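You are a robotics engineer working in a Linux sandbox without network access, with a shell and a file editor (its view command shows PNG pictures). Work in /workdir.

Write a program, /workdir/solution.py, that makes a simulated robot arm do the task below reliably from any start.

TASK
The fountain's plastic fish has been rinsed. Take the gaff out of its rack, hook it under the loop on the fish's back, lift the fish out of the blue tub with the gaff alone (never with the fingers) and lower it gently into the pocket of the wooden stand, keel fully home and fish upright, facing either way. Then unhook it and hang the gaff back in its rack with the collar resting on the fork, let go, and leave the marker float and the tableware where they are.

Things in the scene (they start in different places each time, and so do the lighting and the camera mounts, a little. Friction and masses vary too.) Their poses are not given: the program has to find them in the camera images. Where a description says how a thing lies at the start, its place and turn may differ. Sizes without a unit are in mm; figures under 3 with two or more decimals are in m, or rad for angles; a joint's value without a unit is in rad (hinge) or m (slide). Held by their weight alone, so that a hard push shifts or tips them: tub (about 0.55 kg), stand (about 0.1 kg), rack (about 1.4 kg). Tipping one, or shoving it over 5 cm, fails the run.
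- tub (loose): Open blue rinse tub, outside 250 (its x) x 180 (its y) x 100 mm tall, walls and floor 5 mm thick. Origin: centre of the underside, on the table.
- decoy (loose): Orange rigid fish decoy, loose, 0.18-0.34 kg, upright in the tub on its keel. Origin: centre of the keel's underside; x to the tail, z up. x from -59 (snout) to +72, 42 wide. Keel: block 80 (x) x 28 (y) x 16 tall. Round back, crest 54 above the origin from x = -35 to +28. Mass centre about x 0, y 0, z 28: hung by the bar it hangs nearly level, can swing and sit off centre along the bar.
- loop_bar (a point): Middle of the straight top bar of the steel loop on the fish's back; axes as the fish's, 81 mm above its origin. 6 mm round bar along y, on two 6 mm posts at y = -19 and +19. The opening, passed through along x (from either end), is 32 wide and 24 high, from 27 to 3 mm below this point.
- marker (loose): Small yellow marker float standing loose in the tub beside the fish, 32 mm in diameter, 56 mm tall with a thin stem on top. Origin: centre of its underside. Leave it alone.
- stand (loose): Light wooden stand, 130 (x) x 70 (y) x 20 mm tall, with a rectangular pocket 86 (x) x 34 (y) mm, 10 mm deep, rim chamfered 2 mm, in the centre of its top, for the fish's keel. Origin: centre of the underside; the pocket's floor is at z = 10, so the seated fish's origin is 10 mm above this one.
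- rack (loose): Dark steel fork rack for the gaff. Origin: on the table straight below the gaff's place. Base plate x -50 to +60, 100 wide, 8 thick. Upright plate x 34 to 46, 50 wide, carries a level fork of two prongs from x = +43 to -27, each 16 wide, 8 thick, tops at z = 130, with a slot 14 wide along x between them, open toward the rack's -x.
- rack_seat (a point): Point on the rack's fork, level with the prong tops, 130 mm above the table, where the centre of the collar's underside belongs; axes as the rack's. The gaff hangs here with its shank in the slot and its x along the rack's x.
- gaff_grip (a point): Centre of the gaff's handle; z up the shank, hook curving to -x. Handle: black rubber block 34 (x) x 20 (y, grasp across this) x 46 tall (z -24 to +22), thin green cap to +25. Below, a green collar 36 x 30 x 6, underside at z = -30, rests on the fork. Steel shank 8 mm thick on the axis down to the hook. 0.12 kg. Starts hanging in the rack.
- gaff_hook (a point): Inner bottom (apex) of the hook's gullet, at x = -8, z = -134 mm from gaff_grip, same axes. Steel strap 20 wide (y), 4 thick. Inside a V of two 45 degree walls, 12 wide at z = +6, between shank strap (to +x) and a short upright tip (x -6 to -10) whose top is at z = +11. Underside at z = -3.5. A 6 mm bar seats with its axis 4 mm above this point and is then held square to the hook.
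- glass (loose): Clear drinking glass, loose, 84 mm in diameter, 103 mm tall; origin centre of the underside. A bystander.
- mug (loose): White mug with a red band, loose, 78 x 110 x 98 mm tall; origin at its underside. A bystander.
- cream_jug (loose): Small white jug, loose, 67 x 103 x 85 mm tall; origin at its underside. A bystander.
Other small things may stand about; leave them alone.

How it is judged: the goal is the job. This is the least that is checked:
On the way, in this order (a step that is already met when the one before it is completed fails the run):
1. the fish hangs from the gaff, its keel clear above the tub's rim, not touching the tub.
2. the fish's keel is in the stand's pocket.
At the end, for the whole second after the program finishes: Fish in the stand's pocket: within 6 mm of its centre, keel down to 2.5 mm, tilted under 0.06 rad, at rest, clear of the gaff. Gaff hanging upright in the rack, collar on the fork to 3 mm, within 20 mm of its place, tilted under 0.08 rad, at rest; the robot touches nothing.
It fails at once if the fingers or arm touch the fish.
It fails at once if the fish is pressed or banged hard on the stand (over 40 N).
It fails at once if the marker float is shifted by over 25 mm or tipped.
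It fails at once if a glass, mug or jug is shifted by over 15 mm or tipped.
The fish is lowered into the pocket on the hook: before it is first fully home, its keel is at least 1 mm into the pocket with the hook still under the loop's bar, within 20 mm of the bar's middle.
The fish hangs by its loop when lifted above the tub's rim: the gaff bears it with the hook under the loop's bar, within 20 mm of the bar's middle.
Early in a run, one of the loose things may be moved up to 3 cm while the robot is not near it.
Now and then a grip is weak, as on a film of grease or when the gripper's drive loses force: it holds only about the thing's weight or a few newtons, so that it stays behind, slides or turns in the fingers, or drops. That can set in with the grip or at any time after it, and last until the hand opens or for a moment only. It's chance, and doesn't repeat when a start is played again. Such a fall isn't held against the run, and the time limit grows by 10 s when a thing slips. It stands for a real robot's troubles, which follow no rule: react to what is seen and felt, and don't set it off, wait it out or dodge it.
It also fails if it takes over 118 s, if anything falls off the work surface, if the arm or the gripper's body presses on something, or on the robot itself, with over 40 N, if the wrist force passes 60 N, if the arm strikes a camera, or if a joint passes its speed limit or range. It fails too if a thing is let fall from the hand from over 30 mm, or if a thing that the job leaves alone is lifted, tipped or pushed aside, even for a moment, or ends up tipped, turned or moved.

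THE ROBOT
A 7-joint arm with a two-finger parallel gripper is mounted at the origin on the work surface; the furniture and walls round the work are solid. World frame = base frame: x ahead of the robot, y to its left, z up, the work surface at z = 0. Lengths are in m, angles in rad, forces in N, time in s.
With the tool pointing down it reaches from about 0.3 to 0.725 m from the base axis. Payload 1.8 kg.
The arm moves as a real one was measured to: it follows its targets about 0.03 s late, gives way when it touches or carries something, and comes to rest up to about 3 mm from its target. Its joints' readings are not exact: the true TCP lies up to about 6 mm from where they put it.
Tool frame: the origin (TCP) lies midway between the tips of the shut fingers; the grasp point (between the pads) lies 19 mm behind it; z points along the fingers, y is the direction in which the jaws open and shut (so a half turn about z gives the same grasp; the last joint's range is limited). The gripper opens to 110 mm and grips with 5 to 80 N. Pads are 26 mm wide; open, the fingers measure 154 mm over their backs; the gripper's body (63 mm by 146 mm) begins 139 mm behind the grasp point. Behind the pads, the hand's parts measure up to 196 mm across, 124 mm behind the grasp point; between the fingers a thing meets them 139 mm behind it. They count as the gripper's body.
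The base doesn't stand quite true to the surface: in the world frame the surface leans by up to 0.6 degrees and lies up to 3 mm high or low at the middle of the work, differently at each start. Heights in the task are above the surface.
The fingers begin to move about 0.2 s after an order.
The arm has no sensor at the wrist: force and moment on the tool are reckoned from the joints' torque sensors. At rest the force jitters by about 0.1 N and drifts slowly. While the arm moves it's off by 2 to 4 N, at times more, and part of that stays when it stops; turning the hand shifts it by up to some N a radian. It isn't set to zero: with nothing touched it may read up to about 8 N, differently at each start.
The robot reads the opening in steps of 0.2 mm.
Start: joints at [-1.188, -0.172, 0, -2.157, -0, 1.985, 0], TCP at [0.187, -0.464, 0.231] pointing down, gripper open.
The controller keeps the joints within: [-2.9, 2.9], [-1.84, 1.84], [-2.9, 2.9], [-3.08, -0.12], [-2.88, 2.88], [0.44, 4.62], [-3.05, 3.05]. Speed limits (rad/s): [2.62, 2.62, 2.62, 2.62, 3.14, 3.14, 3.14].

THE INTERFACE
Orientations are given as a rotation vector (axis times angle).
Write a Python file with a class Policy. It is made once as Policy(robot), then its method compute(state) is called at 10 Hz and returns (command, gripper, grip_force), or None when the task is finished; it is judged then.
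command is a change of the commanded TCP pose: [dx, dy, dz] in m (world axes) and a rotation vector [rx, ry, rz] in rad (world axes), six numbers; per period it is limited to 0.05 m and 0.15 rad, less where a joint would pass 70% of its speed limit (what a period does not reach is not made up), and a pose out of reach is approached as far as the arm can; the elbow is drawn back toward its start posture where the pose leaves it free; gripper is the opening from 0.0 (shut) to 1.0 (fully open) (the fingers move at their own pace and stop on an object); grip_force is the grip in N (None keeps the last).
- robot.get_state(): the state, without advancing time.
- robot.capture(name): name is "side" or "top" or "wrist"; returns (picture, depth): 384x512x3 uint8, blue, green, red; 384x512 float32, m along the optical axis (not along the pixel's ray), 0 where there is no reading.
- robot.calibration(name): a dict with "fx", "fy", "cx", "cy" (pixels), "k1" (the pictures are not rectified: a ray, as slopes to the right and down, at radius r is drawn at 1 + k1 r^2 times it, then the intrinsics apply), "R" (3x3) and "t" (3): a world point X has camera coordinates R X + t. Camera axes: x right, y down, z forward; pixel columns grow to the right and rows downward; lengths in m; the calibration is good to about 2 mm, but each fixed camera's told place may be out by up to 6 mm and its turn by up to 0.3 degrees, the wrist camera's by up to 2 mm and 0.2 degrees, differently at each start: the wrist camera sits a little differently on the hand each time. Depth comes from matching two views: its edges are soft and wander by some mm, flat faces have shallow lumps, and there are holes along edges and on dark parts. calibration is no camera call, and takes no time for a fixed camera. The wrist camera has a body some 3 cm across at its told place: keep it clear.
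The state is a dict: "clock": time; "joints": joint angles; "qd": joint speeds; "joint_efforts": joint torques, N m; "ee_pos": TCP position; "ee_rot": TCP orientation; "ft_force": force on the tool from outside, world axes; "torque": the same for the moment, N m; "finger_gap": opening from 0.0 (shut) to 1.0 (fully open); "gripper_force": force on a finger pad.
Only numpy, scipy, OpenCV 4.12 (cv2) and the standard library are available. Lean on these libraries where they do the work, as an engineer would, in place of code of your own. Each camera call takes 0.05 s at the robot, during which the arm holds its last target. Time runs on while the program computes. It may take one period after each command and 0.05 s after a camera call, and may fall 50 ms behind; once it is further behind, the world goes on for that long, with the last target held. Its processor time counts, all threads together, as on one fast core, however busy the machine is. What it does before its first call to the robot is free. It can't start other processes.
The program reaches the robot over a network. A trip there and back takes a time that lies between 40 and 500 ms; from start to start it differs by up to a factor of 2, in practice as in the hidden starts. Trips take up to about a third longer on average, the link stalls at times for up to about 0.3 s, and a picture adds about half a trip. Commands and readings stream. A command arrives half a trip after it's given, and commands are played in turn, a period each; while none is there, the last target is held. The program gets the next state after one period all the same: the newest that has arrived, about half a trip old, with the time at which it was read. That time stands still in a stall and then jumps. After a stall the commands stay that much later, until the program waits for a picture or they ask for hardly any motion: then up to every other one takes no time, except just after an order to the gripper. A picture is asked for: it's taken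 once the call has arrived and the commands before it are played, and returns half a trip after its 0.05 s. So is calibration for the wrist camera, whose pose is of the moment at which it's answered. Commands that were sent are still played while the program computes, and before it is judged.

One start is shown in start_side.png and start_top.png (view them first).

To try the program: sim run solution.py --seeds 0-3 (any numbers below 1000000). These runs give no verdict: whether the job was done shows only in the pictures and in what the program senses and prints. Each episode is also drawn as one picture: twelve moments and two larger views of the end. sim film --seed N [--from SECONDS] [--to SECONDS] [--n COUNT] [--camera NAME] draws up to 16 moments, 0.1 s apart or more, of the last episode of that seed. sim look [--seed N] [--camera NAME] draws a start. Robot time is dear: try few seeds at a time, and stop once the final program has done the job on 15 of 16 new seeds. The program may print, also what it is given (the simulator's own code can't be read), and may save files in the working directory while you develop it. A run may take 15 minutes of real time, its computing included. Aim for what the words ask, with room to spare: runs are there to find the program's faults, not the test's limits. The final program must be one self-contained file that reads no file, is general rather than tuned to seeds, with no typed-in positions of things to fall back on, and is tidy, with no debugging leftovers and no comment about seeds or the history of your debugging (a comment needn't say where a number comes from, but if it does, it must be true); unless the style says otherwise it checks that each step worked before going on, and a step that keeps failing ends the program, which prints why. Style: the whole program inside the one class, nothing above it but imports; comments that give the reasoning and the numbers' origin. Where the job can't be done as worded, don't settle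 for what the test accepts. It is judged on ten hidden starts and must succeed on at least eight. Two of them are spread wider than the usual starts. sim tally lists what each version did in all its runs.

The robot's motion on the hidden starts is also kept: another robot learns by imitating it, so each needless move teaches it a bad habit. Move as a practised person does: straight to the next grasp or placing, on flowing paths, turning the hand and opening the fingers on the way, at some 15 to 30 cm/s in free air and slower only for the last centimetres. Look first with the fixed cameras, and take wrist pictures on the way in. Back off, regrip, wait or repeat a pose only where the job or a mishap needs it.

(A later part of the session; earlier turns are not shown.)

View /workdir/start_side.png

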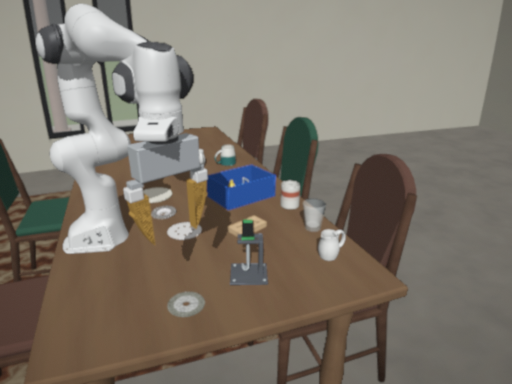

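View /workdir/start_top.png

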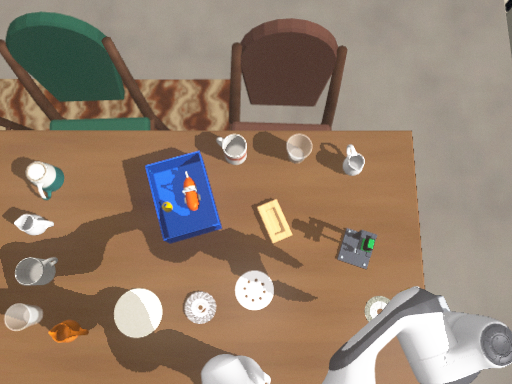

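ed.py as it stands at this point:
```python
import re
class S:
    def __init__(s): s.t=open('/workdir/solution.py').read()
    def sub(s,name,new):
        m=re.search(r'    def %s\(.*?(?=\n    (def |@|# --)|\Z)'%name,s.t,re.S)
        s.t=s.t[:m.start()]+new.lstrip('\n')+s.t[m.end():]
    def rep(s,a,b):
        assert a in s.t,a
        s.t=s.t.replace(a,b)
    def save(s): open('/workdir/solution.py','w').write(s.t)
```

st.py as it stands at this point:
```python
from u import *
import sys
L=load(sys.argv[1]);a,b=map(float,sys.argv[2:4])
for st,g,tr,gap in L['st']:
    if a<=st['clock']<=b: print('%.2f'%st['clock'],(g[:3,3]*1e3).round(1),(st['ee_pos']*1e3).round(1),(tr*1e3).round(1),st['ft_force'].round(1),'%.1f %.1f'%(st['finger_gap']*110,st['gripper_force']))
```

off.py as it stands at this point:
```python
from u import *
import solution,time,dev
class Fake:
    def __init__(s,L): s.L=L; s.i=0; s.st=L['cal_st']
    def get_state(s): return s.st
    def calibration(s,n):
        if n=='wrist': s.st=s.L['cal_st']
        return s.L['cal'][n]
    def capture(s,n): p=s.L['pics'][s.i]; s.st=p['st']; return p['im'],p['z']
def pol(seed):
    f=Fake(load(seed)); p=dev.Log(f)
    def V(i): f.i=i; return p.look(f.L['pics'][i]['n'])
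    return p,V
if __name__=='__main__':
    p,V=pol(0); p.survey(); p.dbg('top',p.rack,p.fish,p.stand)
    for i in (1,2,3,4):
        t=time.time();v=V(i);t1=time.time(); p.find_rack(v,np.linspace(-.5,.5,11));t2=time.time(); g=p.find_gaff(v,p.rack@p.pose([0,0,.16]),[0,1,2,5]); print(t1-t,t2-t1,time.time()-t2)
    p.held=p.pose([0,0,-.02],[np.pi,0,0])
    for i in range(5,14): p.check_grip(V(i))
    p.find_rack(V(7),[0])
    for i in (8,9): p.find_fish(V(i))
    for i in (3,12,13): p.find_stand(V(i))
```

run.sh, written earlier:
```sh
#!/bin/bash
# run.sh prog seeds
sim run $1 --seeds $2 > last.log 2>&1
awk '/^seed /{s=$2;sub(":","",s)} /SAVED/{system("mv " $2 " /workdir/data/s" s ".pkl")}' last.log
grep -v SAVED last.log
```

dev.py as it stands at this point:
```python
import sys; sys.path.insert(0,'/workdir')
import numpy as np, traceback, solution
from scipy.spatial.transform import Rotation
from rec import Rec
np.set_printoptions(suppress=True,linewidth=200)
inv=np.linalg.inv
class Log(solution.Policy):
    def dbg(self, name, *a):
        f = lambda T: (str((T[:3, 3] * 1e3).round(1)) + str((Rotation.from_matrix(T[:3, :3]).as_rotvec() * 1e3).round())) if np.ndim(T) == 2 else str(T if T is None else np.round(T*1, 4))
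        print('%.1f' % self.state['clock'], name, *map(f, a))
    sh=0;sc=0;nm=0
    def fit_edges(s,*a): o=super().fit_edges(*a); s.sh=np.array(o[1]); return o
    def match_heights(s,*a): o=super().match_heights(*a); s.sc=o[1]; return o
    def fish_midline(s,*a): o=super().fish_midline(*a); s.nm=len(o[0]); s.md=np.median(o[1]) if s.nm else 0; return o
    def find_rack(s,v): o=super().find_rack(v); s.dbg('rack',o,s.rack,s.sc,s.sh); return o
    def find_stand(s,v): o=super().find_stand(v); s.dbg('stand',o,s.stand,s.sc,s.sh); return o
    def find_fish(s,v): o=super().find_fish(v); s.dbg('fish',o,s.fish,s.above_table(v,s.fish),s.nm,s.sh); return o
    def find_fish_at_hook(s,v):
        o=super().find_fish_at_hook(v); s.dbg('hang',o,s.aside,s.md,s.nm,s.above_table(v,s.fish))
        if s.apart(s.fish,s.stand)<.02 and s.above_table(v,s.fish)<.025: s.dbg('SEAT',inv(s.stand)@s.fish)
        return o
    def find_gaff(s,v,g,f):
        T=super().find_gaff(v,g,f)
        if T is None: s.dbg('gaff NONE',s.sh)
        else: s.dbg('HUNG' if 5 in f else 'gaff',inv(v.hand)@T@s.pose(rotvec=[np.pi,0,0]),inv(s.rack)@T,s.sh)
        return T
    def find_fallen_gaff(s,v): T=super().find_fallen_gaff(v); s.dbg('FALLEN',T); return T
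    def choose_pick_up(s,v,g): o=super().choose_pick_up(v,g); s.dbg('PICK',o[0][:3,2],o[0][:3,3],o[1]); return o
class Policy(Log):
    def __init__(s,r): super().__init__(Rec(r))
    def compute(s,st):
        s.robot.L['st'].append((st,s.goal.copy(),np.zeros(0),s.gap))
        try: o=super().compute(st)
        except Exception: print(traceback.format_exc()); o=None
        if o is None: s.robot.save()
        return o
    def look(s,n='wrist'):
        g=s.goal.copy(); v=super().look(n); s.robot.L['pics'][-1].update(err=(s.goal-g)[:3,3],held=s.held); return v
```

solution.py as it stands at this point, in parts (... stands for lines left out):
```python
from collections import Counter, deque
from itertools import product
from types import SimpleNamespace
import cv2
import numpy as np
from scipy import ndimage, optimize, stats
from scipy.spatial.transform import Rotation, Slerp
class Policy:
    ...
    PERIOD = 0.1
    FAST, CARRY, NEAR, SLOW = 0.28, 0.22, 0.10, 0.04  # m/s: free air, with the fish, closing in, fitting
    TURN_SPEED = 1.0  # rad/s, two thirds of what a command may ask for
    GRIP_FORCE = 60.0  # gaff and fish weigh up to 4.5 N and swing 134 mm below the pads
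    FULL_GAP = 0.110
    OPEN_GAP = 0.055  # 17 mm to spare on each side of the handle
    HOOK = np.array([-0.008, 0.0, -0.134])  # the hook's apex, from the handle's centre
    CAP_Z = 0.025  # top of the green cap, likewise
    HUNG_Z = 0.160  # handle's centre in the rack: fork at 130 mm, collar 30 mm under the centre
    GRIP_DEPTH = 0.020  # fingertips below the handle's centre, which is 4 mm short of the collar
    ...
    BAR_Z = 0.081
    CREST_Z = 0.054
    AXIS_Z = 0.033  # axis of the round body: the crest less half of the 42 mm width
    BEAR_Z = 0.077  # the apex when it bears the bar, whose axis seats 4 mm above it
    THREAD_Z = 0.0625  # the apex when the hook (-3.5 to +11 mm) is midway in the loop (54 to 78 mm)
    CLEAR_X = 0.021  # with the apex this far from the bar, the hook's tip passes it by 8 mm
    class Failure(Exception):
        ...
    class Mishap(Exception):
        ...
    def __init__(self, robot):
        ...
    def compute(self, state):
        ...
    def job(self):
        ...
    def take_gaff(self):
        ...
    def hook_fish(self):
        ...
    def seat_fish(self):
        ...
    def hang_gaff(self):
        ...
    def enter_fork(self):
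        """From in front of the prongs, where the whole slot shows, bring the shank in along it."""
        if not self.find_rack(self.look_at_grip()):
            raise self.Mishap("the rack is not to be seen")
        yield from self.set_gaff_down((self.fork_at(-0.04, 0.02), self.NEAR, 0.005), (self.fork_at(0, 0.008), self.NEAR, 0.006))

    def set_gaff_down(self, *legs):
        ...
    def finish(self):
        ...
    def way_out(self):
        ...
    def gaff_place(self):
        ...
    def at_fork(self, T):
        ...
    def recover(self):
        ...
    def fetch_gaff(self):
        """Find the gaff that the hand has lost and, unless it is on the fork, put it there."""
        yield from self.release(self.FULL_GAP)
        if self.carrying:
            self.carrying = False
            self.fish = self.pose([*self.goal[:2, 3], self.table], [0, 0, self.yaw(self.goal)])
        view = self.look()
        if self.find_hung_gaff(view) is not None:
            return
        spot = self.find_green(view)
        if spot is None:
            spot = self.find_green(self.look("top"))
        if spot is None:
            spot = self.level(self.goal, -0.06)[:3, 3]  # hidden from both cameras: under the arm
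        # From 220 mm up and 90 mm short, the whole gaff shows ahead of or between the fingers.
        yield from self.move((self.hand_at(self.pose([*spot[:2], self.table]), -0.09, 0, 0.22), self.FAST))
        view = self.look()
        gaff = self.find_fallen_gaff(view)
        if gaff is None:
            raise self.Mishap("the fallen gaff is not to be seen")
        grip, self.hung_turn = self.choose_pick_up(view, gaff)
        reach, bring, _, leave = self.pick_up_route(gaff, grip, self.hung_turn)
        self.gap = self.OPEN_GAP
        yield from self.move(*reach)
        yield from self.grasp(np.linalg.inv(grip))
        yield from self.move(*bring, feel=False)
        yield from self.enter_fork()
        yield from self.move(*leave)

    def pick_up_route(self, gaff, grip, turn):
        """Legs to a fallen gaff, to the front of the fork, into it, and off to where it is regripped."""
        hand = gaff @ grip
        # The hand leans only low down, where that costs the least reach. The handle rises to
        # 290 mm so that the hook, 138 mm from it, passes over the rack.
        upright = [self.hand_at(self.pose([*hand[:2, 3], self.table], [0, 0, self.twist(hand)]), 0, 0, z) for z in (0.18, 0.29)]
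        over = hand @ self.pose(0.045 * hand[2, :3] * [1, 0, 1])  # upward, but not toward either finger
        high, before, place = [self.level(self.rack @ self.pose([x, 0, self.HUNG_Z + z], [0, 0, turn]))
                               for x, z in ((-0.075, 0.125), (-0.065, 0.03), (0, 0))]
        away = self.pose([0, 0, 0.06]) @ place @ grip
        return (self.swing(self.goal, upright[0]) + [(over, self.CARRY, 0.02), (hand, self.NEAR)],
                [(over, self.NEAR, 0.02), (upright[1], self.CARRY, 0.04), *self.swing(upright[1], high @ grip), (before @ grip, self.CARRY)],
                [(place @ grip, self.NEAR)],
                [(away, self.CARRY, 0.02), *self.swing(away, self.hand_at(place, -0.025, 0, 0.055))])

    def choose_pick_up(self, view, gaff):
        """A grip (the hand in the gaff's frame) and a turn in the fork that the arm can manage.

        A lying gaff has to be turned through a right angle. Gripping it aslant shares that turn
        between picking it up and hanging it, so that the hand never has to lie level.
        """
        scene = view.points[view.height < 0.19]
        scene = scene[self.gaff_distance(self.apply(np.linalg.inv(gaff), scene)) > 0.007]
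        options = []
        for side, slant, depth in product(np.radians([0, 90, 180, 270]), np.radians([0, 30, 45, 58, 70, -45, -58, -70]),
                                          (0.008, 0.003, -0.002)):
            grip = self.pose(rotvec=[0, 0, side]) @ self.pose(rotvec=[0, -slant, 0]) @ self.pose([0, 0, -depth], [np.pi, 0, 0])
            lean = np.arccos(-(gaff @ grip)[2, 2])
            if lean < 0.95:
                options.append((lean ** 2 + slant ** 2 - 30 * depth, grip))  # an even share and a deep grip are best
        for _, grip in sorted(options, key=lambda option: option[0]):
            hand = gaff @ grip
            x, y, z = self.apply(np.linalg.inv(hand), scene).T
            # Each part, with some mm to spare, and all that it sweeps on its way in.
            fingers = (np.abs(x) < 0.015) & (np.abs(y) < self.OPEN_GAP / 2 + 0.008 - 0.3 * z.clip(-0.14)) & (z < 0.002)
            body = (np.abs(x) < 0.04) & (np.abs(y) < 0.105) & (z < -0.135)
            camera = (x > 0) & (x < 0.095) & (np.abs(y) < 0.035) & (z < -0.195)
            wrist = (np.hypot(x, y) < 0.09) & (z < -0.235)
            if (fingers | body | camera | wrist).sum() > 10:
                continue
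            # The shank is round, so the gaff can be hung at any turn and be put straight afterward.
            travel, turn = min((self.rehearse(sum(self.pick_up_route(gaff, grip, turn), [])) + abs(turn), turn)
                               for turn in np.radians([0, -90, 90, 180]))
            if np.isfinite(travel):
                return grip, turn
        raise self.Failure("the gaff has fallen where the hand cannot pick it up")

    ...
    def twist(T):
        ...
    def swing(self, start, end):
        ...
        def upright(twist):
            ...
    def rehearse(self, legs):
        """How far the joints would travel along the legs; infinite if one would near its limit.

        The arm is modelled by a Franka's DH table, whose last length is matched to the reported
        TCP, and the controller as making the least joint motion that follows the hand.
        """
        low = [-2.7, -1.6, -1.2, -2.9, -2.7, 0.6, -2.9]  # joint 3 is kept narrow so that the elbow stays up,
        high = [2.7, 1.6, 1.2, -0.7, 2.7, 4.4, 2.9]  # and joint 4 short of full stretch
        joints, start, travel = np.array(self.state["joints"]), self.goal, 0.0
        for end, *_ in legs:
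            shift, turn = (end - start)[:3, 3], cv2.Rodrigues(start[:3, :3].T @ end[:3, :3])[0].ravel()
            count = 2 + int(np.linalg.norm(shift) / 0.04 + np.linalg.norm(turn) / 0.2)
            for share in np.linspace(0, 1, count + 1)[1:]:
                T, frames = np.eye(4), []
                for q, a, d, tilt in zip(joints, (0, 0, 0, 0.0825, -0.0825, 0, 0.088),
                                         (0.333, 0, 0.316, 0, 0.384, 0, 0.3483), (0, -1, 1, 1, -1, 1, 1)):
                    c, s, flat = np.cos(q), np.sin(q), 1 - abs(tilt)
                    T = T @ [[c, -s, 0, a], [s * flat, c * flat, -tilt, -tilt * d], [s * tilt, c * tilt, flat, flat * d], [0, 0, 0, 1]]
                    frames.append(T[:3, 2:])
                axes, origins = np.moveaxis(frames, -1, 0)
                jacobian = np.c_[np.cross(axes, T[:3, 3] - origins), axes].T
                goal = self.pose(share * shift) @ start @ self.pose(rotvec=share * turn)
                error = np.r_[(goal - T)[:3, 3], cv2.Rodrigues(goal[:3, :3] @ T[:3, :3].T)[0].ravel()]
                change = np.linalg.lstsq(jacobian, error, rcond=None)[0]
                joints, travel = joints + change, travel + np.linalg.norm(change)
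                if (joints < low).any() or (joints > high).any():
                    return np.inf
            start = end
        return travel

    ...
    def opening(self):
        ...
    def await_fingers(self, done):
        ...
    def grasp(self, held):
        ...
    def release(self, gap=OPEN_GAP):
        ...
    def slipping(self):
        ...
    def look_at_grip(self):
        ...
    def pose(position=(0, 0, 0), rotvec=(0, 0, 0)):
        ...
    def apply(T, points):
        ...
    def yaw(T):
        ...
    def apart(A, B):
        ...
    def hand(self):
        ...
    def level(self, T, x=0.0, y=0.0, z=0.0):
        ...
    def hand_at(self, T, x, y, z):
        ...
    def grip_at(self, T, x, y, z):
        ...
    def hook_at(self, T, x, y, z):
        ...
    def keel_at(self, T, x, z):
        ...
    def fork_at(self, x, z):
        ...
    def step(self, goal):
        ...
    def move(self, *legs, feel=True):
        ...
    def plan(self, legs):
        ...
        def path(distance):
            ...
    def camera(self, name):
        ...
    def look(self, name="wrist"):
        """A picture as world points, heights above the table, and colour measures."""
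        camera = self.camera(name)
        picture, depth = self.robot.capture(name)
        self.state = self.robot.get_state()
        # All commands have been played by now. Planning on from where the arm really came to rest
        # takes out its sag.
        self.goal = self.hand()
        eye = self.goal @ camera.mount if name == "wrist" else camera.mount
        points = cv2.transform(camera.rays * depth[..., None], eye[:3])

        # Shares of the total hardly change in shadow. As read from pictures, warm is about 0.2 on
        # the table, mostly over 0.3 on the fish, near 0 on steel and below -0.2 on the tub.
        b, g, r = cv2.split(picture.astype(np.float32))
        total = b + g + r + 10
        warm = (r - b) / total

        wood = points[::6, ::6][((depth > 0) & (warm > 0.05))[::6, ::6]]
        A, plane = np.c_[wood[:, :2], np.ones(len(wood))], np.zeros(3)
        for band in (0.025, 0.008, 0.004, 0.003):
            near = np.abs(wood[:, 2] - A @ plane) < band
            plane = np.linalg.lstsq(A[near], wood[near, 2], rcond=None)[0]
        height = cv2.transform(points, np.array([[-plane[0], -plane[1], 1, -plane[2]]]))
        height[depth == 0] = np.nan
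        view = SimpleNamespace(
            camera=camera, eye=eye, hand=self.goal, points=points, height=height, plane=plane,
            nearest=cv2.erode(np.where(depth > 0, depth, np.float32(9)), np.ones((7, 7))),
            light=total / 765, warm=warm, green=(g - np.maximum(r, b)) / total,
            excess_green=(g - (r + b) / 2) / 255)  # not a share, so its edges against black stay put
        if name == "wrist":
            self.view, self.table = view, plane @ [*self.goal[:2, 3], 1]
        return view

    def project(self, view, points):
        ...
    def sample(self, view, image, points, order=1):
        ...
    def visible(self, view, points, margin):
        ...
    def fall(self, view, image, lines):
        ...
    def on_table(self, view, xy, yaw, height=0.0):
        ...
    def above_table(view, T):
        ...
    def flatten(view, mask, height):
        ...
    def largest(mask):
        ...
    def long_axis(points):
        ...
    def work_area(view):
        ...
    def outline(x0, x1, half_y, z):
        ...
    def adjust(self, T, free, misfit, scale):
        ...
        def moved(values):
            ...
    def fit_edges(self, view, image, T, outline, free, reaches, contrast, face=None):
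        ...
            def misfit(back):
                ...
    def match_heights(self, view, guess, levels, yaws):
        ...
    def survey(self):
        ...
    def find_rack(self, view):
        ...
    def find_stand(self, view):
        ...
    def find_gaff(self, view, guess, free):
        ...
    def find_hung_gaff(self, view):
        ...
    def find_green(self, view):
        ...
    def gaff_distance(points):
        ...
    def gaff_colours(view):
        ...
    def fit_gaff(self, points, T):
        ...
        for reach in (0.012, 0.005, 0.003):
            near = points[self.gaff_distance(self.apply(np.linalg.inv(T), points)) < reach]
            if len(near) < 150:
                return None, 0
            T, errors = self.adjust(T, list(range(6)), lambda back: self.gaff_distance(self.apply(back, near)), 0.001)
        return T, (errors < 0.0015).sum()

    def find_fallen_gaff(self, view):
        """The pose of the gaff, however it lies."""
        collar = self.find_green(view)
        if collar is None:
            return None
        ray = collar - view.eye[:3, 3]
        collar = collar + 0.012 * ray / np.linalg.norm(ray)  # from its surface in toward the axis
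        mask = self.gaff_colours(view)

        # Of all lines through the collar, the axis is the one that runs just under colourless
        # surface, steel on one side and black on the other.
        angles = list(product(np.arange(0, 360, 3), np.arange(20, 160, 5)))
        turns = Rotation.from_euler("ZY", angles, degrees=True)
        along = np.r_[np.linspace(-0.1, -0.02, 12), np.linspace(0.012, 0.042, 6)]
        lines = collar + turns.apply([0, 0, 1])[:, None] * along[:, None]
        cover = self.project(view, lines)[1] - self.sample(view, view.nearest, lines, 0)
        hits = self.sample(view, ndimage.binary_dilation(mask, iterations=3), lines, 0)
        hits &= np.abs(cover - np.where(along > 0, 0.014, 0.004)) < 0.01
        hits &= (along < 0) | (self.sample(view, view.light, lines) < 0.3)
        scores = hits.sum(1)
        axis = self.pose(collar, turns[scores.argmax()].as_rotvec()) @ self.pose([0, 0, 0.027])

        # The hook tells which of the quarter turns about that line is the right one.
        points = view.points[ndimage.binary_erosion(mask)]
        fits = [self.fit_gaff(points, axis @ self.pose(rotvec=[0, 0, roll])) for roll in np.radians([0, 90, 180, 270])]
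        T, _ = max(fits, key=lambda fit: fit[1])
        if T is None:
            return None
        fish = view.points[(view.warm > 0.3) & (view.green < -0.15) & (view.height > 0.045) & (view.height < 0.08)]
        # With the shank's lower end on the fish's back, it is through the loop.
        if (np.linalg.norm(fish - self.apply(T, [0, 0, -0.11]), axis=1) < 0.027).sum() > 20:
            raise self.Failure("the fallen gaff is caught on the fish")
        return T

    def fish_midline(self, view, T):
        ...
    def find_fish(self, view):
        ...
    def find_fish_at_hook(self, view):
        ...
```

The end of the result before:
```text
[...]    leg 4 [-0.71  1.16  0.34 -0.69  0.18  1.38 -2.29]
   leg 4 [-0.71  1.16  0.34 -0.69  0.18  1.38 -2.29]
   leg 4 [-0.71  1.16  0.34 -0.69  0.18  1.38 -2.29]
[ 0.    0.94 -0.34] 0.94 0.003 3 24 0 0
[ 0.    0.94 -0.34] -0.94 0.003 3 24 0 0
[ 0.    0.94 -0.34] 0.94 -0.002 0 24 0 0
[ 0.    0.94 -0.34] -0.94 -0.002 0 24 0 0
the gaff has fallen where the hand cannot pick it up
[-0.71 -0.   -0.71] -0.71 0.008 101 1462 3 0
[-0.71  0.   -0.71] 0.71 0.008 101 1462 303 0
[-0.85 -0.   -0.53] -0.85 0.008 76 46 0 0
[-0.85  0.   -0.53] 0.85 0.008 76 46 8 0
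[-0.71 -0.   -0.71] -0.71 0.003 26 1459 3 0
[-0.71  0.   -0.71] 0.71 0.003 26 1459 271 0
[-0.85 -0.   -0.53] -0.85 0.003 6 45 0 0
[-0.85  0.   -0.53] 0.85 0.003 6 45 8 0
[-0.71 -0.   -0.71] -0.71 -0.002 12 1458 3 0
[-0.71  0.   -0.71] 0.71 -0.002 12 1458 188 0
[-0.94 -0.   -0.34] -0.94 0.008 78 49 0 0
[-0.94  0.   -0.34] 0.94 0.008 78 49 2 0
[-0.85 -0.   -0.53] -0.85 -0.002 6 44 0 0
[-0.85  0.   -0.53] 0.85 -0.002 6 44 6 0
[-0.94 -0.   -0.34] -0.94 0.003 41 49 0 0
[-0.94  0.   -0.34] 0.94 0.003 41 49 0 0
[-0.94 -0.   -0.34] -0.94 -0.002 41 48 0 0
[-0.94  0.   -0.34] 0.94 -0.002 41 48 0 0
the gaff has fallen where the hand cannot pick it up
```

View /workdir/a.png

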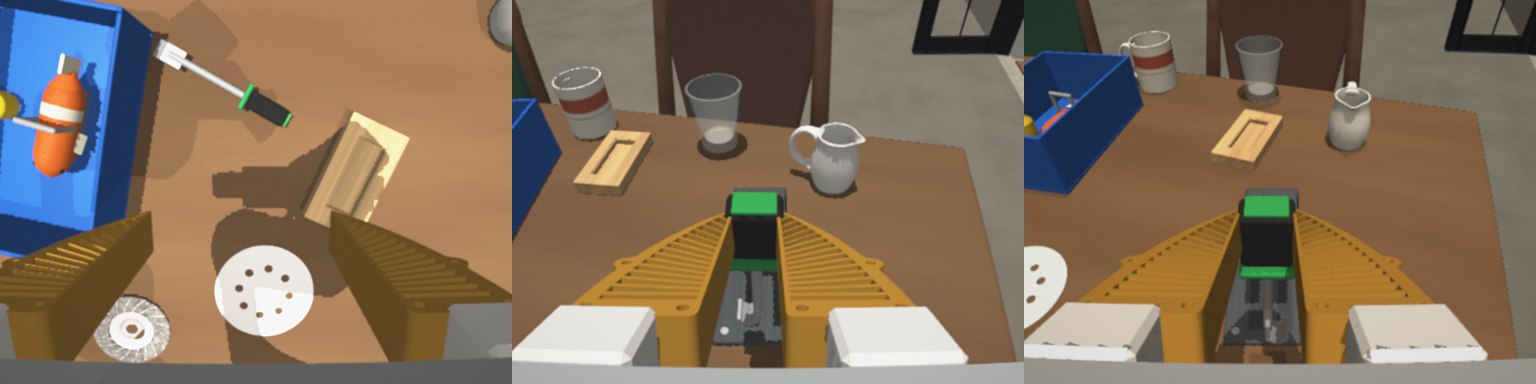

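```bash
cd /workdir; python3 - <<'E'
from ed import S
s=S()
s.rep('''        if not self.find_rack(self.look_at_grip()):
            raise self.Mishap("the rack is not to be seen")
''','''        self.find_rack(self.look_at_grip())  # if a leaning hand hides it, the last measurement stands
''')
s.rep("From in front of the prongs, where the whole slot shows, bring the shank in along it.","From in front of the prongs, bring the shank in along the slot.")
s.rep("scene = view.points[view.height < 0.19]","scene = view.points[(view.height < 0.19) & (view.depth < view.nearest + 0.02)]  # less the fingers and the smear behind edges")
s.rep("hand=self.goal, points=points,","hand=self.goal, depth=depth, points=points,")
s.rep("1.2, -0.7, 2.7","1.2, -0.6, 2.7")
s.save()
E
(cd cases; touch a-hook_fish-11 b-hook_fish-15 c-hook_fish-18); ./run.sh inj.py 40,41,43 | grep -vE ' (stand|hang|fish) [01]'
```

```text
seed 40: ran (48.68 s, 1.46 s of it while the program computed)
  peaks (forces smoothed over 0.04 s; joint_speed as a share of its limit): {'wrist_N': 5.13, 'joint_speed': 0.52}
  printed:
    CASE c-hook_fish-18
    3.0 rack 1 [ 414.3 -453.5    2.3][ -5.   9. 243.] 0.3626 [0.55 1.  ]
    3.0 HUNG [28.   1.1 58. ][ -2. -13. -10.] [ -1.6  -0.8 160.6][0. 0. 1.] [1. 1.]
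    5.6 gaff [  0.9  -0.3 -15.7][-0. -9.  0.] [ -2.2  -1.  167.9][4. 4. 1.] [1. 1.]
    8.2 s: the grip on the gaff gave way
    8.6 s: the gaff is out of the hand
    9.5 rack 1 [ 417.6 -454.2    1.2][ -2.   6. 239.] 0.4444 [0.975 0.5  ]
    9.5 gaff NONE [0.975 0.5  ]
    11.1 FALLEN [489.  -40.4  16.7][  862. -1425.   869.]
    11.1 PICK [-0.7071 -0.     -0.7071] [-0.0021  0.     -0.0021] 0.0
    20.9 rack 0 [ 417.6 -454.2    1.2][ -2.   6. 239.] 0.099 [0. 0.]
    25.2 rack 1 [ 413.7 -454.1    2.4][ -5.   8. 239.] 0.3806 [0.55 1.  ]
    25.2 HUNG [26.5  0.8 53.7][-5. -6.  3.] [  4.5  -2.2 160.6][-0. -0. -2.] [1. 1.]
    27.8 gaff [  0.2  -0.4 -20.1][-0. -8. -0.] [  4.9  -1.4 172.7][ 4. -3. -1.] [1. 1.]
    32.0 gaff [  0.2  -0.2 -20.2][ -0. -11.  -0.] [181.  605.7 266. ][   9.   -1. -534.] [1. 1.]
    35.0 gaff [  0.2  -0.2 -20.3][-0. -7. -0.] [224.7 591.1 229.6][   3.  -13. -531.] [1. 1.]
    38.3 gaff [  0.2  -0.2 -20.4][-0. -8.  0.] [ 78.4 295.6 257.9][   6.   -2. -672.] [1. 1.]
    40.1 gaff [  0.2  -0.2 -20.3][-0. -8.  0.] [ 84.4 288.8 216.2][   7.   -8. -665.] [1. 1.]
    40.1 SEAT [-0.1  0.9 10. ][ 4. -3. -2.]
    44.1 gaff [  0.2  -0.3 -20.3][ -0. -11.   0.] [-61.4  -0.2 189.5][ 6. -4. -0.] [1. 1.]
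    44.1 rack 1 [ 414.6 -453.5    2.6][ -5.   8. 238.] 0.3983 [0.55 1.  ]
    47.2 rack 1 [ 413.8 -454.1    2.4][ -6.   9. 241.] 0.3729 [0.55 0.95]
    47.2 HUNG [-1.1 -0.6 51. ][ -3. -15.   3.] [  1.6   1.1 160.5][-0. -0. -4.] [1. 1.]
    Done: the fish is in the stand and the gaff is in its rack.
seed 41: ran (50.61 s, 1.41 s of it while the program computed)
  peaks (forces smoothed over 0.04 s; joint_speed as a share of its limit): {'wrist_N': 4.9, 'joint_speed': 0.49}
  printed:
    CASE b-hook_fish-15
    3.4 rack 1 [ 477.5 -340.1    7.1][-13.  -1. 213.] 0.4206 [0.55 1.  ]
    3.4 HUNG [26.   7.8 51.2][-12.  -5. -11.] [ -1.3  -0.5 160.2][-0.  0. 15.] [1. 1.]
    6.0 gaff [  0.6   1.2 -20.5][-0.  8. -0.] [ -1.7  -2.8 172.2][12. -4. 16.] [1.    0.975]
    8.3 s: the grip on the gaff gave way
    8.7 s: the gaff is out of the hand
    9.7 rack 1 [ 478.8 -340.3    7.5][-12.  -2. 213.] 0.3869 [0.5  0.35]
    9.7 gaff NONE [0.5  0.35]
    11.2 FALLEN [ 514.3 -137.5   22.2][-550. 1529.  547.]
    11.2 PICK [ 0.848  -0.     -0.5299] [ 0.0025  0.     -0.0016] 0.0
    19.6 gaff [-1.   1.3 -4.3][   -0. -1012.    -0.] [-67.8  -1.4 188.3][10.  6. -3.] [0.6667 1.    ]
    19.6 rack 0 [ 478.8 -340.3    7.5][-12.  -2. 213.] -0.009 [0. 0.]
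    24.2 rack 1 [ 477.5 -339.9    7.2][-14.  -1. 214.] 0.3882 [0.575 1.   ]
    24.2 HUNG [24.4 -1.8 57.2][-15. -10.   4.] [  3.    1.  159.8][ 0.  0. -5.] [1. 1.]
    26.8 gaff [ 1.2  1.2 -7.7][-0.  4. -0.] [  3.8  -0.2 160. ][13. -5. -7.] [1. 1.]
    26.8 s: the gaff did not come up with the hand
    28.3 rack 1 [ 477.5 -340.4    7.3][-14.  -1. 213.] 0.2775 [0.5  0.85]
    28.3 HUNG [ 1.8  1.3 -8.6][-14.   4.   2.] [  1.1  -0.1 160. ][-0.  0. -1.] [1. 1.]
    30.4 gaff [  1.2   1.2 -20.1][-0.  7. -0.] [  1.   -1.2 172. ][13. -5. -0.] [1. 1.]
    33.9 gaff [  1.3   1.2 -20.3][-0.  5. -0.] [132.8 404.1 262.6][17.  0. 87.] [1.    0.975]
    36.9 gaff [  1.2   1.2 -20.2][-0.  8. -0.] [176.8 398.2 230.5][ 9. -3. 86.] [1.    0.975]
    39.8 gaff [  1.2   1.2 -20.1][-0.  7. -0.] [240.3 227.2 259.8][  15.    4. -126.] [1.   0.95]
    41.7 gaff [  1.2   1.2 -20.3][-0.  4. -0.] [247.5 225.3 218.4][  17.    2. -127.] [1.   0.95]
    41.7 SEAT [-0.9  2.5 10. ][13.  2. -4.]
    45.9 gaff [  1.3   1.2 -20.3][-0.  8.  0.] [-62.   -0.4 189.8][11. -3. -0.] [1.    0.975]
    45.9 rack 1 [ 478.4 -339.4    7.1][-13.  -1. 214.] 0.4293 [0.525 1.   ]
    49.1 rack 1 [ 477.3 -340.2    7.3][-13.  -1. 214.] 0.361 [0.55 0.95]
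    49.1 HUNG [-1.8 -0.5 50.8][-13.  -5.   4.] [  0.7   1.2 159.9][ 0. -0. -3.] [1. 1.]
    Done: the fish is in the stand and the gaff is in its rack.
seed 43: ran (12.64 s, 1.1 s of it while the program computed)
  peaks (forces smoothed over 0.04 s; joint_speed as a share of its limit): {'wrist_N': 2.96, 'joint_speed': 0.23}
  printed:
    CASE a-hook_fish-11
    3.1 rack 1 [ 342.2 -345.7    3.6][ -7.  -7. 273.] 0.401 [0.55 1.  ]
    3.1 HUNG [26.5  3.8 53.1][-6.  9. -3.] [  1.2  -0.  160.1][ 0. -0.  6.] [1. 1.]
    5.6 gaff [ -1.1   1.  -20.3][-0.  7. -0.] [  0.9  -0.4 172.1][ 8. -7.  8.] [1.    0.875]
    7.5 s: the grip on the gaff gave way
    7.9 s: the gaff is out of the hand
    8.8 rack 1 [ 342.6 -345.7    3.4][ -6.  -8. 268.] 0.3022 [0.7   0.425]
    8.8 gaff NONE [0.7   0.425]
    10.4 FALLEN [ 306.7 -300.6   28.3][ -823. -1459.  -751.]
    Stopped: the gaff has fallen where the hand cannot pick it up
seed 40 drawn, picture: /workdir/pics/film_49_40.png
seed 41 drawn, picture: /workdir/pics/film_49_41.png
seed 43 drawn, picture: /workdir/pics/film_49_43.png
3 run
```

```bash
cd /workdir; python3 st.py 40 4.4 6; cat > t7.py <<'E'
from off import *
import sys,t4
src=open('solution.py').read().replace("                    return np.inf","                    print('   leg',[l[0] is end for l in legs].index(True),joints.round(2));return np.inf").replace("            if (fingers | body","            print(grip[:3,2].round(2),round(grip[2,0],2),(grip[:3,3]@grip[:3,2]).round(3),fingers.sum(),body.sum(),camera.sum(),wrist.sum())\n            if (fingers | body")
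g={};exec(src,g);I=[]
for sd in sys.argv[1:]:
    f=Fake(load(sd));p=g['Policy'](f);p.survey();f.i=1;p.find_rack(p.look());f.i=-1;v=p.look();im=f.L['pics'][-1]['im'].copy();I.append(im)
    try:T=p.find_fallen_gaff(v);t4.draw(p,v,im,T);p.choose_pick_up(v,T)
    except Exception as e:print(e)
cv2.imwrite('a.png',np.hstack(I))
E
python3 t7.py 43 42
```

View /workdir/a.png

```text
4.46 [ 414.  -453.8  143. ] [ 413.3 -454.2  142.6] [] [ 0.3 -1.4  1. ] 55.0 0.0
4.56 [ 414.  -453.8  143. ] [ 413.4 -454.   142.6] [] [ 0.2 -1.1  1.1] 55.0 0.0
4.66 [ 414.  -453.8  143. ] [ 413.3 -454.1  142.6] [] [ 0.1 -1.2  1.2] 35.3 0.0
4.76 [ 414.  -453.8  143. ] [ 413.2 -454.6  142.7] [] [-0.7 -0.5 -0.4] 17.9 60.3
4.85 [ 414.  -453.8  143.7] [ 413.2 -454.6  142.7] [] [-0.6 -0.3  1.4] 17.9 60.3
4.96 [ 414.  -453.8  146.7] [ 413.1 -454.6  142.6] [] [-0.6 -0.1  1.5] 17.9 60.3
5.06 [ 414.  -453.8  151.2] [ 413.2 -454.6  142.7] [] [-0.5 -0.2  0.4] 17.9 60.3
5.16 [ 414.  -453.8  154.2] [ 413.3 -454.9  143.2] [] [-1.2 -0.4 -1.4] 17.9 60.3
5.25 [ 414.  -453.8  155. ] [ 413.6 -455.4  146. ] [] [-0.4 -0.1 -1.6] 19.3 11.9
5.79 [ 411.9 -454.7  155.1] [ 412.9 -454.5  154.5] [] [-1.   0.4 -0.9] 17.4 60.0
5.89 [ 408.2 -455.6  157.2] [ 412.9 -454.5  154.5] [] [-1.   0.3 -0.9] 17.4 60.0
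5.99 [ 400.7 -457.3  161.5] [ 412.6 -454.7  154.5] [] [-0.2  0.6 -0.5] 17.4 60.0
[-0.71 -0.   -0.71] -0.71 0.008 0 0 0 0
   leg 4 [-0.95 -0.58  0.26 -2.93  0.07  2.72  0.24]
   leg 4 [-0.95 -0.58  0.26 -2.93  0.07  2.72  0.24]
   leg 4 [-0.95 -0.58  0.26 -2.93  0.07  2.72  0.24]
   leg 4 [-0.95 -0.58  0.26 -2.93  0.07  2.72  0.24]
[-0.71  0.   -0.71] 0.71 0.008 0 0 0 0
   leg 4 [-0.59 -0.56 -0.18 -2.91 -0.42  2.68 -2.57]
   leg 4 [-0.59 -0.56 -0.18 -2.91 -0.42  2.68 -2.57]
   leg 4 [-0.59 -0.56 -0.18 -2.91 -0.42  2.68 -2.57]
   leg 4 [-0.59 -0.56 -0.18 -2.91 -0.42  2.68 -2.57]
[-0.85 -0.   -0.53] -0.85 0.008 0 0 0 0
   leg 4 [-0.95 -0.53  0.27 -2.92  0.06  2.74  0.25]
   leg 4 [-0.95 -0.53  0.27 -2.92  0.06  2.74  0.25]
   leg 4 [-0.95 -0.53  0.27 -2.92  0.06  2.74  0.25]
   leg 4 [-0.95 -0.53  0.27 -2.92  0.06  2.74  0.25]
[-0.85  0.   -0.53] 0.85 0.008 0 0 0 0
   leg 4 [-0.58 -0.51 -0.19 -2.91 -0.42  2.71 -2.56]
   leg 4 [-0.58 -0.51 -0.19 -2.91 -0.42  2.71 -2.56]
   leg 4 [-0.58 -0.51 -0.19 -2.91 -0.42  2.71 -2.56]
   leg 4 [-0.58 -0.51 -0.19 -2.91 -0.42  2.71 -2.56]
[-0.71 -0.   -0.71] -0.71 0.003 0 0 0 0
   leg 4 [-0.94 -0.61  0.29 -2.99  0.07  2.79  0.26]
   leg 4 [-0.94 -0.61  0.29 -2.99  0.07  2.79  0.26]
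   leg 4 [-0.94 -0.61  0.29 -2.99  0.07  2.79  0.26]
   leg 4 [-0.94 -0.61  0.29 -2.99  0.07  2.79  0.26]
[-0.71  0.   -0.71] 0.71 0.003 0 0 0 0
   leg 4 [-0.62 -0.59 -0.15 -2.97 -0.47  2.75 -2.52]
   leg 4 [-0.62 -0.59 -0.15 -2.97 -0.47  2.75 -2.52]
   leg 4 [-0.62 -0.59 -0.15 -2.97 -0.47  2.75 -2.52]
   leg 4 [-0.62 -0.59 -0.15 -2.97 -0.47  2.75 -2.52]
[-0.85 -0.   -0.53] -0.85 0.003 0 0 0 0
   leg 4 [-0.95 -0.54  0.27 -2.93  0.07  2.73  0.25]
   leg 4 [-0.95 -0.54  0.27 -2.93  0.07  2.73  0.25]
   leg 4 [-0.95 -0.54  0.27 -2.93  0.07  2.73  0.25]
   leg 4 [-0.95 -0.54  0.27 -2.93  0.07  2.73  0.25]
[-0.85  0.   -0.53] 0.85 0.003 0 0 0 0
   leg 4 [-0.58 -0.53 -0.19 -2.91 -0.42  2.69 -2.56]
   leg 4 [-0.58 -0.53 -0.19 -2.91 -0.42  2.69 -2.56]
   leg 4 [-0.58 -0.53 -0.19 -2.91 -0.42  2.69 -2.56]
   leg 4 [-0.58 -0.53 -0.19 -2.91 -0.42  2.69 -2.56]
[-0.71 -0.   -0.71] -0.71 -0.002 0 0 0 0
   leg 4 [-0.94 -0.63  0.29 -3.    0.08  2.78  0.25]
   leg 4 [-0.94 -0.63  0.29 -3.    0.08  2.78  0.25]
   leg 4 [-0.94 -0.63  0.29 -3.    0.08  2.78  0.25]
   leg 4 [-0.94 -0.63  0.29 -3.    0.08  2.78  0.25]
[-0.71  0.   -0.71] 0.71 -0.002 0 0 0 0
   leg 4 [-0.62 -0.61 -0.15 -2.98 -0.47  2.74 -2.52]
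   leg 4 [-0.62 -0.61 -0.15 -2.98 -0.47  2.74 -2.52]
   leg 4 [-0.62 -0.61 -0.15 -2.98 -0.47  2.74 -2.52]
   leg 4 [-0.62 -0.61 -0.15 -2.98 -0.47  2.74 -2.52]
[-0.94 -0.   -0.34] -0.94 0.008 0 0 0 0
   leg 4 [-0.98 -0.43  0.3  -2.94  0.03  2.84  0.29]
   leg 4 [-0.98 -0.43  0.3  -2.94  0.03  2.84  0.29]
   leg 4 [-0.98 -0.43  0.3  -2.94  0.03  2.84  0.29]
   leg 4 [-0.98 -0.43  0.3  -2.94  0.03  2.84  0.29]
[-0.94  0.   -0.34] 0.94 0.008 0 0 0 0
   leg 4 [-0.6  -0.41 -0.18 -2.92 -0.45  2.8  -2.52]
   leg 4 [-0.6  -0.41 -0.18 -2.92 -0.45  2.8  -2.52]
   leg 4 [-0.6  -0.41 -0.18 -2.92 -0.45  2.8  -2.52]
   leg 4 [-0.6  -0.41 -0.18 -2.92 -0.45  2.8  -2.52]
[-0.85 -0.   -0.53] -0.85 -0.002 0 0 0 0
   leg 4 [-0.95 -0.56  0.27 -2.93  0.07  2.72  0.25]
   leg 4 [-0.95 -0.56  0.27 -2.93  0.07  2.72  0.25]
   leg 4 [-0.95 -0.56  0.27 -2.93  0.07  2.72  0.25]
   leg 4 [-0.95 -0.56  0.27 -2.93  0.07  2.72  0.25]
[-0.85  0.   -0.53] 0.85 -0.002 0 0 0 0
   leg 4 [-0.58 -0.55 -0.19 -2.92 -0.42  2.68 -2.56]
   leg 4 [-0.58 -0.55 -0.19 -2.92 -0.42  2.68 -2.56]
   leg 4 [-0.58 -0.55 -0.19 -2.92 -0.42  2.68 -2.56]
   leg 4 [-0.58 -0.55 -0.19 -2.92 -0.42  2.68 -2.56]
[-0.94 -0.   -0.34] -0.94 0.003 0 0 0 0
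   leg 4 [-0.97 -0.45  0.3  -2.94  0.04  2.82  0.28]
   leg 4 [-0.97 -0.45  0.3  -2.94  0.04  2.82  0.28]
   leg 4 [-0.97 -0.45  0.3  -2.94  0.04  2.82  0.28]
   leg 4 [-0.97 -0.45  0.3  -2.94  0.04  2.82  0.28]
[-0.94  0.   -0.34] 0.94 0.003 0 0 0 0
   leg 4 [-0.6  -0.43 -0.18 -2.92 -0.45  2.79 -2.53]
   leg 4 [-0.6  -0.43 -0.18 -2.92 -0.45  2.79 -2.53]
   leg 4 [-0.6  -0.43 -0.18 -2.92 -0.45  2.79 -2.53]
   leg 4 [-0.6  -0.43 -0.18 -2.92 -0.45  2.79 -2.53]
[-0.94 -0.   -0.34] -0.94 -0.002 0 0 0 0
   leg 4 [-0.97 -0.47  0.3  -2.94  0.05  2.81  0.28]
   leg 4 [-0.97 -0.47  0.3  -2.94  0.05  2.81  0.28]
   leg 4 [-0.97 -0.47  0.3  -2.94  0.05  2.81  0.28]
   leg 4 [-0.97 -0.47  0.3  -2.94  0.05  2.81  0.28]
[-0.94  0.   -0.34] 0.94 -0.002 0 0 0 0
   leg 4 [-0.59 -0.45 -0.19 -2.92 -0.45  2.77 -2.53]
   leg 4 [-0.59 -0.45 -0.19 -2.92 -0.45  2.77 -2.53]
   leg 4 [-0.59 -0.45 -0.19 -2.92 -0.45  2.77 -2.53]
   leg 4 [-0.59 -0.45 -0.19 -2.92 -0.45  2.77 -2.53]
the gaff has fallen where the hand cannot pick it up
[-0.   -0.71 -0.71] -0.71 0.008 16 0 0 0
[-0.   -0.71 -0.71] 0.71 0.008 16 0 0 0
[-0.   -0.85 -0.53] -0.85 0.008 59 0 0 0
[-0.   -0.85 -0.53] 0.85 0.008 59 0 0 0
[-0.   -0.71 -0.71] -0.71 0.003 11 0 0 0
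[-0.   -0.71 -0.71] 0.71 0.003 11 0 0 0
[-0.   -0.85 -0.53] -0.85 0.003 58 0 0 0
[-0.   -0.85 -0.53] 0.85 0.003 58 0 0 0
[-0.   -0.71 -0.71] -0.71 -0.002 11 0 0 0
[-0.   -0.71 -0.71] 0.71 -0.002 11 0 0 0
[-0.   -0.94 -0.34] -0.94 0.008 185 0 0 0
[-0.   -0.94 -0.34] 0.94 0.008 185 0 0 0
[-0.   -0.85 -0.53] -0.85 -0.002 58 0 0 0
[-0.   -0.85 -0.53] 0.85 -0.002 58 0 0 0
[-0.   -0.94 -0.34] -0.94 0.003 185 0 0 0
[-0.   -0.94 -0.34] 0.94 0.003 185 0 0 0
[-0.   -0.94 -0.34] -0.94 -0.002 185 0 0 0
[-0.   -0.94 -0.34] 0.94 -0.002 185 0 0 0
the gaff has fallen where the hand cannot pick it up
```

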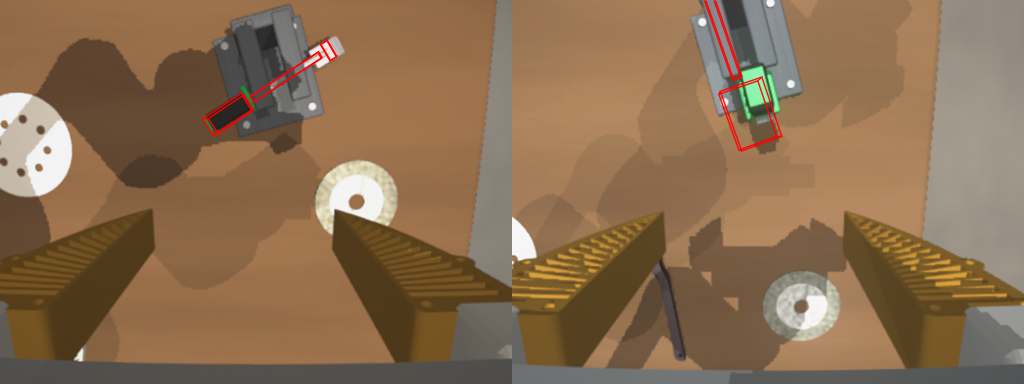

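```bash
cd /workdir; python3 - <<'E'
from off import *
p,V=pol(42);p.survey();p.find_rack(V(1))
for i in(3,4,5):
    v=V(i);g=(v.green>.15)&p.work_area(v);top=g&(v.height>np.percentile(v.height[g],80)-.008);c=np.median(v.points[top],0)
    print(p.apply(np.linalg.inv(p.rack),c),top.sum());p.find_gaff(v,p.pose(c-[0,0,.025],[0,0,p.yaw(p.rack)]),list(range(6)))
E
sim film --seed 42 --from 7 --to 10 --n 6 --camera side
```

```text
3.5 rack 1 [ 503.6 -386.4    1.2][  2.  -3. 265.] 0.3909 [0.55 1.  ]
[-0.0421 -0.0016  0.161 ] 619
8.0 HUNG [  9.3  10.2 114.2][ 58. -50.   4.] [-44.1  -0.  136.8][58. 66. -1.] [0.8833 1.    ]
[-0.0414 -0.0008  0.1614] 625
9.0 HUNG [ 10.3   9.8 114. ][ 46. -51.   7.] [-43.3   0.2 137. ][45. 67. -5.] [0.8833 1.    ]
[-0.0432  0.0003  0.1606] 203
10.6 HUNG [90.6  0.9 82.7][ -16.   24. -252.] [-41.2  -1.3 137.2][-21. -17. -12.] [0.95 1.  ]
picture: /workdir/pics/part_0_42.png
```

```bash
cd /workdir; python3 - <<'E'
from ed import S
s=S()
s.rep('''        gaff = self.find_fallen_gaff(view)
        if gaff is None:
            raise self.Mishap("the fallen gaff is not to be seen")
''','''        gaff = self.find_propped_gaff(view)
        if gaff is None:
            gaff = self.find_lying_gaff(view)
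        if gaff is None:
            raise self.Mishap("the fallen gaff is not to be seen")
        if self.caught(view, gaff):
            raise self.Failure("the fallen gaff is caught in the fish's loop or under the fork")
''')
a=s.t.index("        T, _ = max(fits");b=s.t.index("    def fish_midline")
s.t=s.t[:a]+'''        return max(fits, key=lambda fit: fit[1])[0]

    def caught(self, view, gaff):
        """Whether the shank passes under the fork, or ends on the fish's back and so within the loop."""
        shank = self.apply(gaff, np.linspace([0, 0, -0.03], [0, 0, -0.11], 9))
        x, y, _ = self.apply(np.linalg.inv(self.rack), shank).T
        back = view.points[(view.warm > 0.3) & (view.green < -0.15) & (view.height > 0.045) & (view.height < 0.08)]
        return (((x > -0.025) & (x < 0.035) & (np.abs(y) < 0.023)).any()
                or (np.linalg.norm(back - shank[-1], axis=1) < 0.027).sum() > 20)

'''+s.t[b:]
s.rep('''    def find_fallen_gaff(self, view):
        """The pose of the gaff, however it lies."""''','''    def find_propped_gaff(self, view):
        """A gaff that stands on its hook against something. It is taken not to have turned right round."""
        cap = self.largest(self.work_area(view) & (view.green > 0.15) & (view.height > 0.145))
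        if cap.sum() < 100:
            return None
        guess = self.pose(np.median(view.points[cap], axis=0) - [0, 0, self.CAP_Z], [0, 0, self.long_axis(view.points[cap][:, :2])])
        gaff = self.find_gaff(view, guess, list(range(6)))
        return gaff if gaff is not None and gaff[2, 2] > 0.9 else None

    def find_lying_gaff(self, view):
        """A gaff that shows its side."""''')
s.rep('''        high, before, place =''','''        # Next to the rack, it is drawn away from the prongs as it rises.
        off = self.pose(-0.03 * self.rack[:3, 0]) @ over if self.apart(gaff, self.rack) < 0.06 else over
        high, before, place =''')
s.rep("[(over, self.NEAR, 0.02), (upright[1]","[(off, self.NEAR, 0.02), (upright[1]")
s.rep('''        upright = [self.hand_at(self.pose([*hand[:2, 3], self.table], [0, 0, self.twist(hand)]), 0, 0, z) for z in (0.18, 0.29)]
''','')
s.rep('''        # The hand leans only low down, where that costs the least reach. The handle rises to
        # 290 mm so that the hook, 138 mm from it, passes over the rack.
''','')
s.rep('''        high, before, place =''','''        # The hand leans only low down, where that costs the least reach. The handle rises to
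        # 290 mm so that the hook, 138 mm from it, passes over the rack.
        upright = [self.hand_at(self.pose([*T[:2, 3], self.table], [0, 0, self.twist(hand)]), 0, 0, z)
                   for T, z in ((over, max(0.18, over[2, 3] + 0.03)), (off, 0.29))]
        high, before, place =''')
s.save()
E
sed -i 's/find_fallen_gaff/find_lying_gaff/g' dev.py t4.py t7.py
(cd cases; touch a-hook_fish-6); ./run.sh inj.py 42 | grep -vE ' (stand|hang|fish|rack) [01]'
(cd cases; touch b-hook_fish-13 c-hang_gaff-17 d-hook_fish-3); ./run.sh inj.py 44-46 | grep -vE ' (stand|hang|fish|rack) [01]| gaff \['
```

```text
seed 42: ran (43.64 s, 1.08 s of it while the program computed)
  peaks (forces smoothed over 0.04 s; joint_speed as a share of its limit): {'wrist_N': 5.56, 'joint_speed': 0.38}
  printed:
    CASE a-hook_fish-6
    3.5 HUNG [24.7  0.1 56.8][  4.   0. -33.] [  1.8   0.5 160.4][-0. -0. 27.] [1. 1.]
    6.1 gaff [  0.3   0.3 -20.4][-0. 12.  0.] [  1.3  -0.2 172.3][-2. -4. 27.] [1. 1.]
    7.5 s: the grip on the gaff gave way
    8.0 s: the gaff is out of the hand
    9.0 gaff NONE [0.65 1.  ]
    10.6 HUNG [90.1  0.6 82.7][  -9.   22. -257.] [-41.3  -1.4 137.1][-13. -15.  -6.] [0.95 1.  ]
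    10.6 PICK [ 0. -0. -1.] [ 0.     0.    -0.008] 0.0
    15.9 gaff [-2.3  0.4 -8.1][  0. -93.   0.] [-67.2   0.4 189.8][ 1. 93. -1.] [1.    0.875]
    19.9 HUNG [25.9 -1.  55.2][ 4.  8. -2.] [  0.8   0.6 160.3][0. 0. 1.] [1. 1.]
    22.5 gaff [ -0.5   0.3 -20.3][-0.  6.  0.] [  0.4   0.2 172.1][-2. -2. -0.] [1. 1.]
    26.3 gaff [ -0.4   0.5 -20.5][-0.  3.  0.] [194.  451.9 266. ][ 2.  5. 83.] [1. 1.]
    29.4 gaff [ -0.5   0.4 -20.4][-0.  7. -0.] [230.4 452.7 229.4][-5.  4. 72.] [1. 1.]
    32.8 gaff [ -0.4   0.4 -20.4][-0.  6.  0.] [222.8 156.5 258.4][   2.    7. -311.] [1.   0.95]
    34.8 gaff [ -0.4   0.5 -20.4][-0.  4.  0.] [228.8 151.3 216.9][  -3.    5. -312.] [1.   0.95]
    34.8 SEAT [-0.3  0.1 10.1][-2.  6.  1.]
    38.9 gaff [ -0.4   0.3 -20.5][-0.  3.  0.] [-62.6  -0.1 190.6][-3.  8. -0.] [1.    0.975]
    42.1 HUNG [-0.7 -0.5 50.3][ 3. -1. -1.] [  0.8   1.3 160.3][-0. -0.  0.] [1. 1.]
    Done: the fish is in the stand and the gaff is in its rack.
seed 42 drawn, picture: /workdir/pics/film_50_42.png
1 run
seed 44: ran (44.18 s, 1.3 s of it while the program computed)
  peaks (forces smoothed over 0.04 s; joint_speed as a share of its limit): {'wrist_N': 5.23, 'joint_speed': 0.36}
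  printed:
    CASE b-hook_fish-13
    2.8 HUNG [19.5  2.7 47.9][-7.  6. 13.] [ -1.   -0.7 159.3][  0.   0. -22.] [1. 1.]
    7.2 s: the grip on the gaff gave way
    7.5 s: the gaff is out of the hand
    8.4 gaff NONE [0.525 0.5  ]
    9.5 FALLEN [ 502.5 -108.4   37.2][ 251. 1293.  -74.]
    9.5 PICK [ 0.7071 -0.     -0.7071] [ 0.0057  0.     -0.0057] -1.5708
    21.7 HUNG [25.   1.3 57. ][ 7. -0. 29.] [ -1.2  -1.9 159.2][    0.    -0. -1598.] [1. 1.]
    36.0 SEAT [-0.6  1.4  9.9][12.  5. -0.]
    42.7 HUNG [-1.5 -1.2 51.3][-8.  3. -3.] [  0.    1.4 159.2][-0. -0.  1.] [1. 1.]
    Done: the fish is in the stand and the gaff is in its rack.
seed 45: ran (44.8 s, 1.41 s of it while the program computed)
  peaks (forces smoothed over 0.04 s; joint_speed as a share of its limit): {'wrist_N': 5.62, 'joint_speed': 0.43}
  printed:
    CASE c-hang_gaff-17
    2.9 HUNG [16.6  0.7 57.1][ -2.  -2. -16.] [ -2.3  -0.8 159.9][-0.  0. 11.] [1. 1.]
    15.6 SEAT [0.2 1.  9.5][ 3.  0. -1.]
    18.0 s: the grip on the gaff gave way
    18.3 s: the gaff is out of the hand
    19.1 gaff NONE [0.725 0.6  ]
    20.6 FALLEN [ 392.1 -218.5   19.5][ -914. -1516.  1622.]
    20.6 PICK [ 0.      0.848  -0.5299] [-0.     -0.0017  0.0011] 0.0
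    38.6 HUNG [24.   2.3 56.4][ -7.  -3. -21.] [ -1.3  -2.  159.8][-0.  0. 21.] [1. 1.]
    43.4 HUNG [-0.6 -1.7 50.5][2. 1. 2.] [ -0.7   0.6 159.8][ 0. -0. -4.] [1. 1.]
    Done: the fish is in the stand and the gaff is in its rack.
seed 46: ran (100.09 s, 3.42 s of it while the program computed)
  peaks (forces smoothed over 0.04 s; joint_speed as a share of its limit): {'wrist_N': 5.67, 'joint_speed': 0.76}
  printed:
    CASE d-hook_fish-3
    3.2 HUNG [23.7  2.5 53.1][-7.  4. 29.] [ -0.6  -0.5 161. ][ -0.   0. -34.] [1. 1.]
    5.7 s: the gaff did not come up with the hand
    7.2 HUNG [-1.1  0.9 -9.7][-7. 23. -1.] [  0.1   0.8 161. ][-0. -0.  3.] [1. 1.]
    10.2 s: the grip on the gaff gave way
    10.6 s: the gaff is out of the hand
    11.5 gaff NONE [0.625 1.   ]
    13.0 FALLEN [ 488.5 -370.3   12.8][ 1185. -1455. -1305.]
    13.0 PICK [-0.     -0.7071 -0.7071] [0.     0.0014 0.0014] 0.0
    22.0 s: the gaff is out of the hand
    22.9 gaff NONE [0.775 0.475]
    25.7 FALLEN [ 497.5 -349.4   13.2][-1460. -1005.   908.]
    25.7 PICK [ 0.      0.7071 -0.7071] [-0.     -0.0014  0.0014] 3.1416
    38.0 s: the gaff is out of the hand
    38.9 gaff NONE [0.625 0.475]
    41.7 FALLEN [ 496.9 -348.5   13.2][-1460.  -996.   903.]
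    41.7 PICK [ 0.      0.7071 -0.7071] [-0.     -0.0014  0.0014] 0.0
    50.5 s: the gaff is out of the hand
    51.4 gaff NONE [0.7 0.5]
    54.6 FALLEN [ 497.  -349.3   12.7][-1450. -1017.   888.]
    54.6 PICK [ 0.      0.9397 -0.342 ] [ 0.      0.0028 -0.001 ] 3.1416
    71.5 HUNG [25.8  0.1 54.4][ 15.  -3. -27.] [  0.5   1.4 160.9][    0.    -0. -3123.] [1. 1.]
    74.0 s: the gaff did not come up with the hand
    75.6 HUNG [ -1.1   1.4 -20. ][12. -4. -6.] [ -0.7  -0.3 160.8][    0.     0. -3135.] [1. 1.]
    92.0 SEAT [-0.5  1.1 10.3][5. 7. 3.]
    98.6 HUNG [-0.9  0.1 50.6][-10.   2.   1.] [  0.3   1.9 160.9][0. 0. 0.] [1. 1.]
    Done: the fish is in the stand and the gaff is in its rack.
seed 44 drawn, picture: /workdir/pics/film_53_44.png
seed 45 drawn, picture: /workdir/pics/film_53_45.png
seed 46 drawn, picture: /workdir/pics/film_53_46.png
3 run
```

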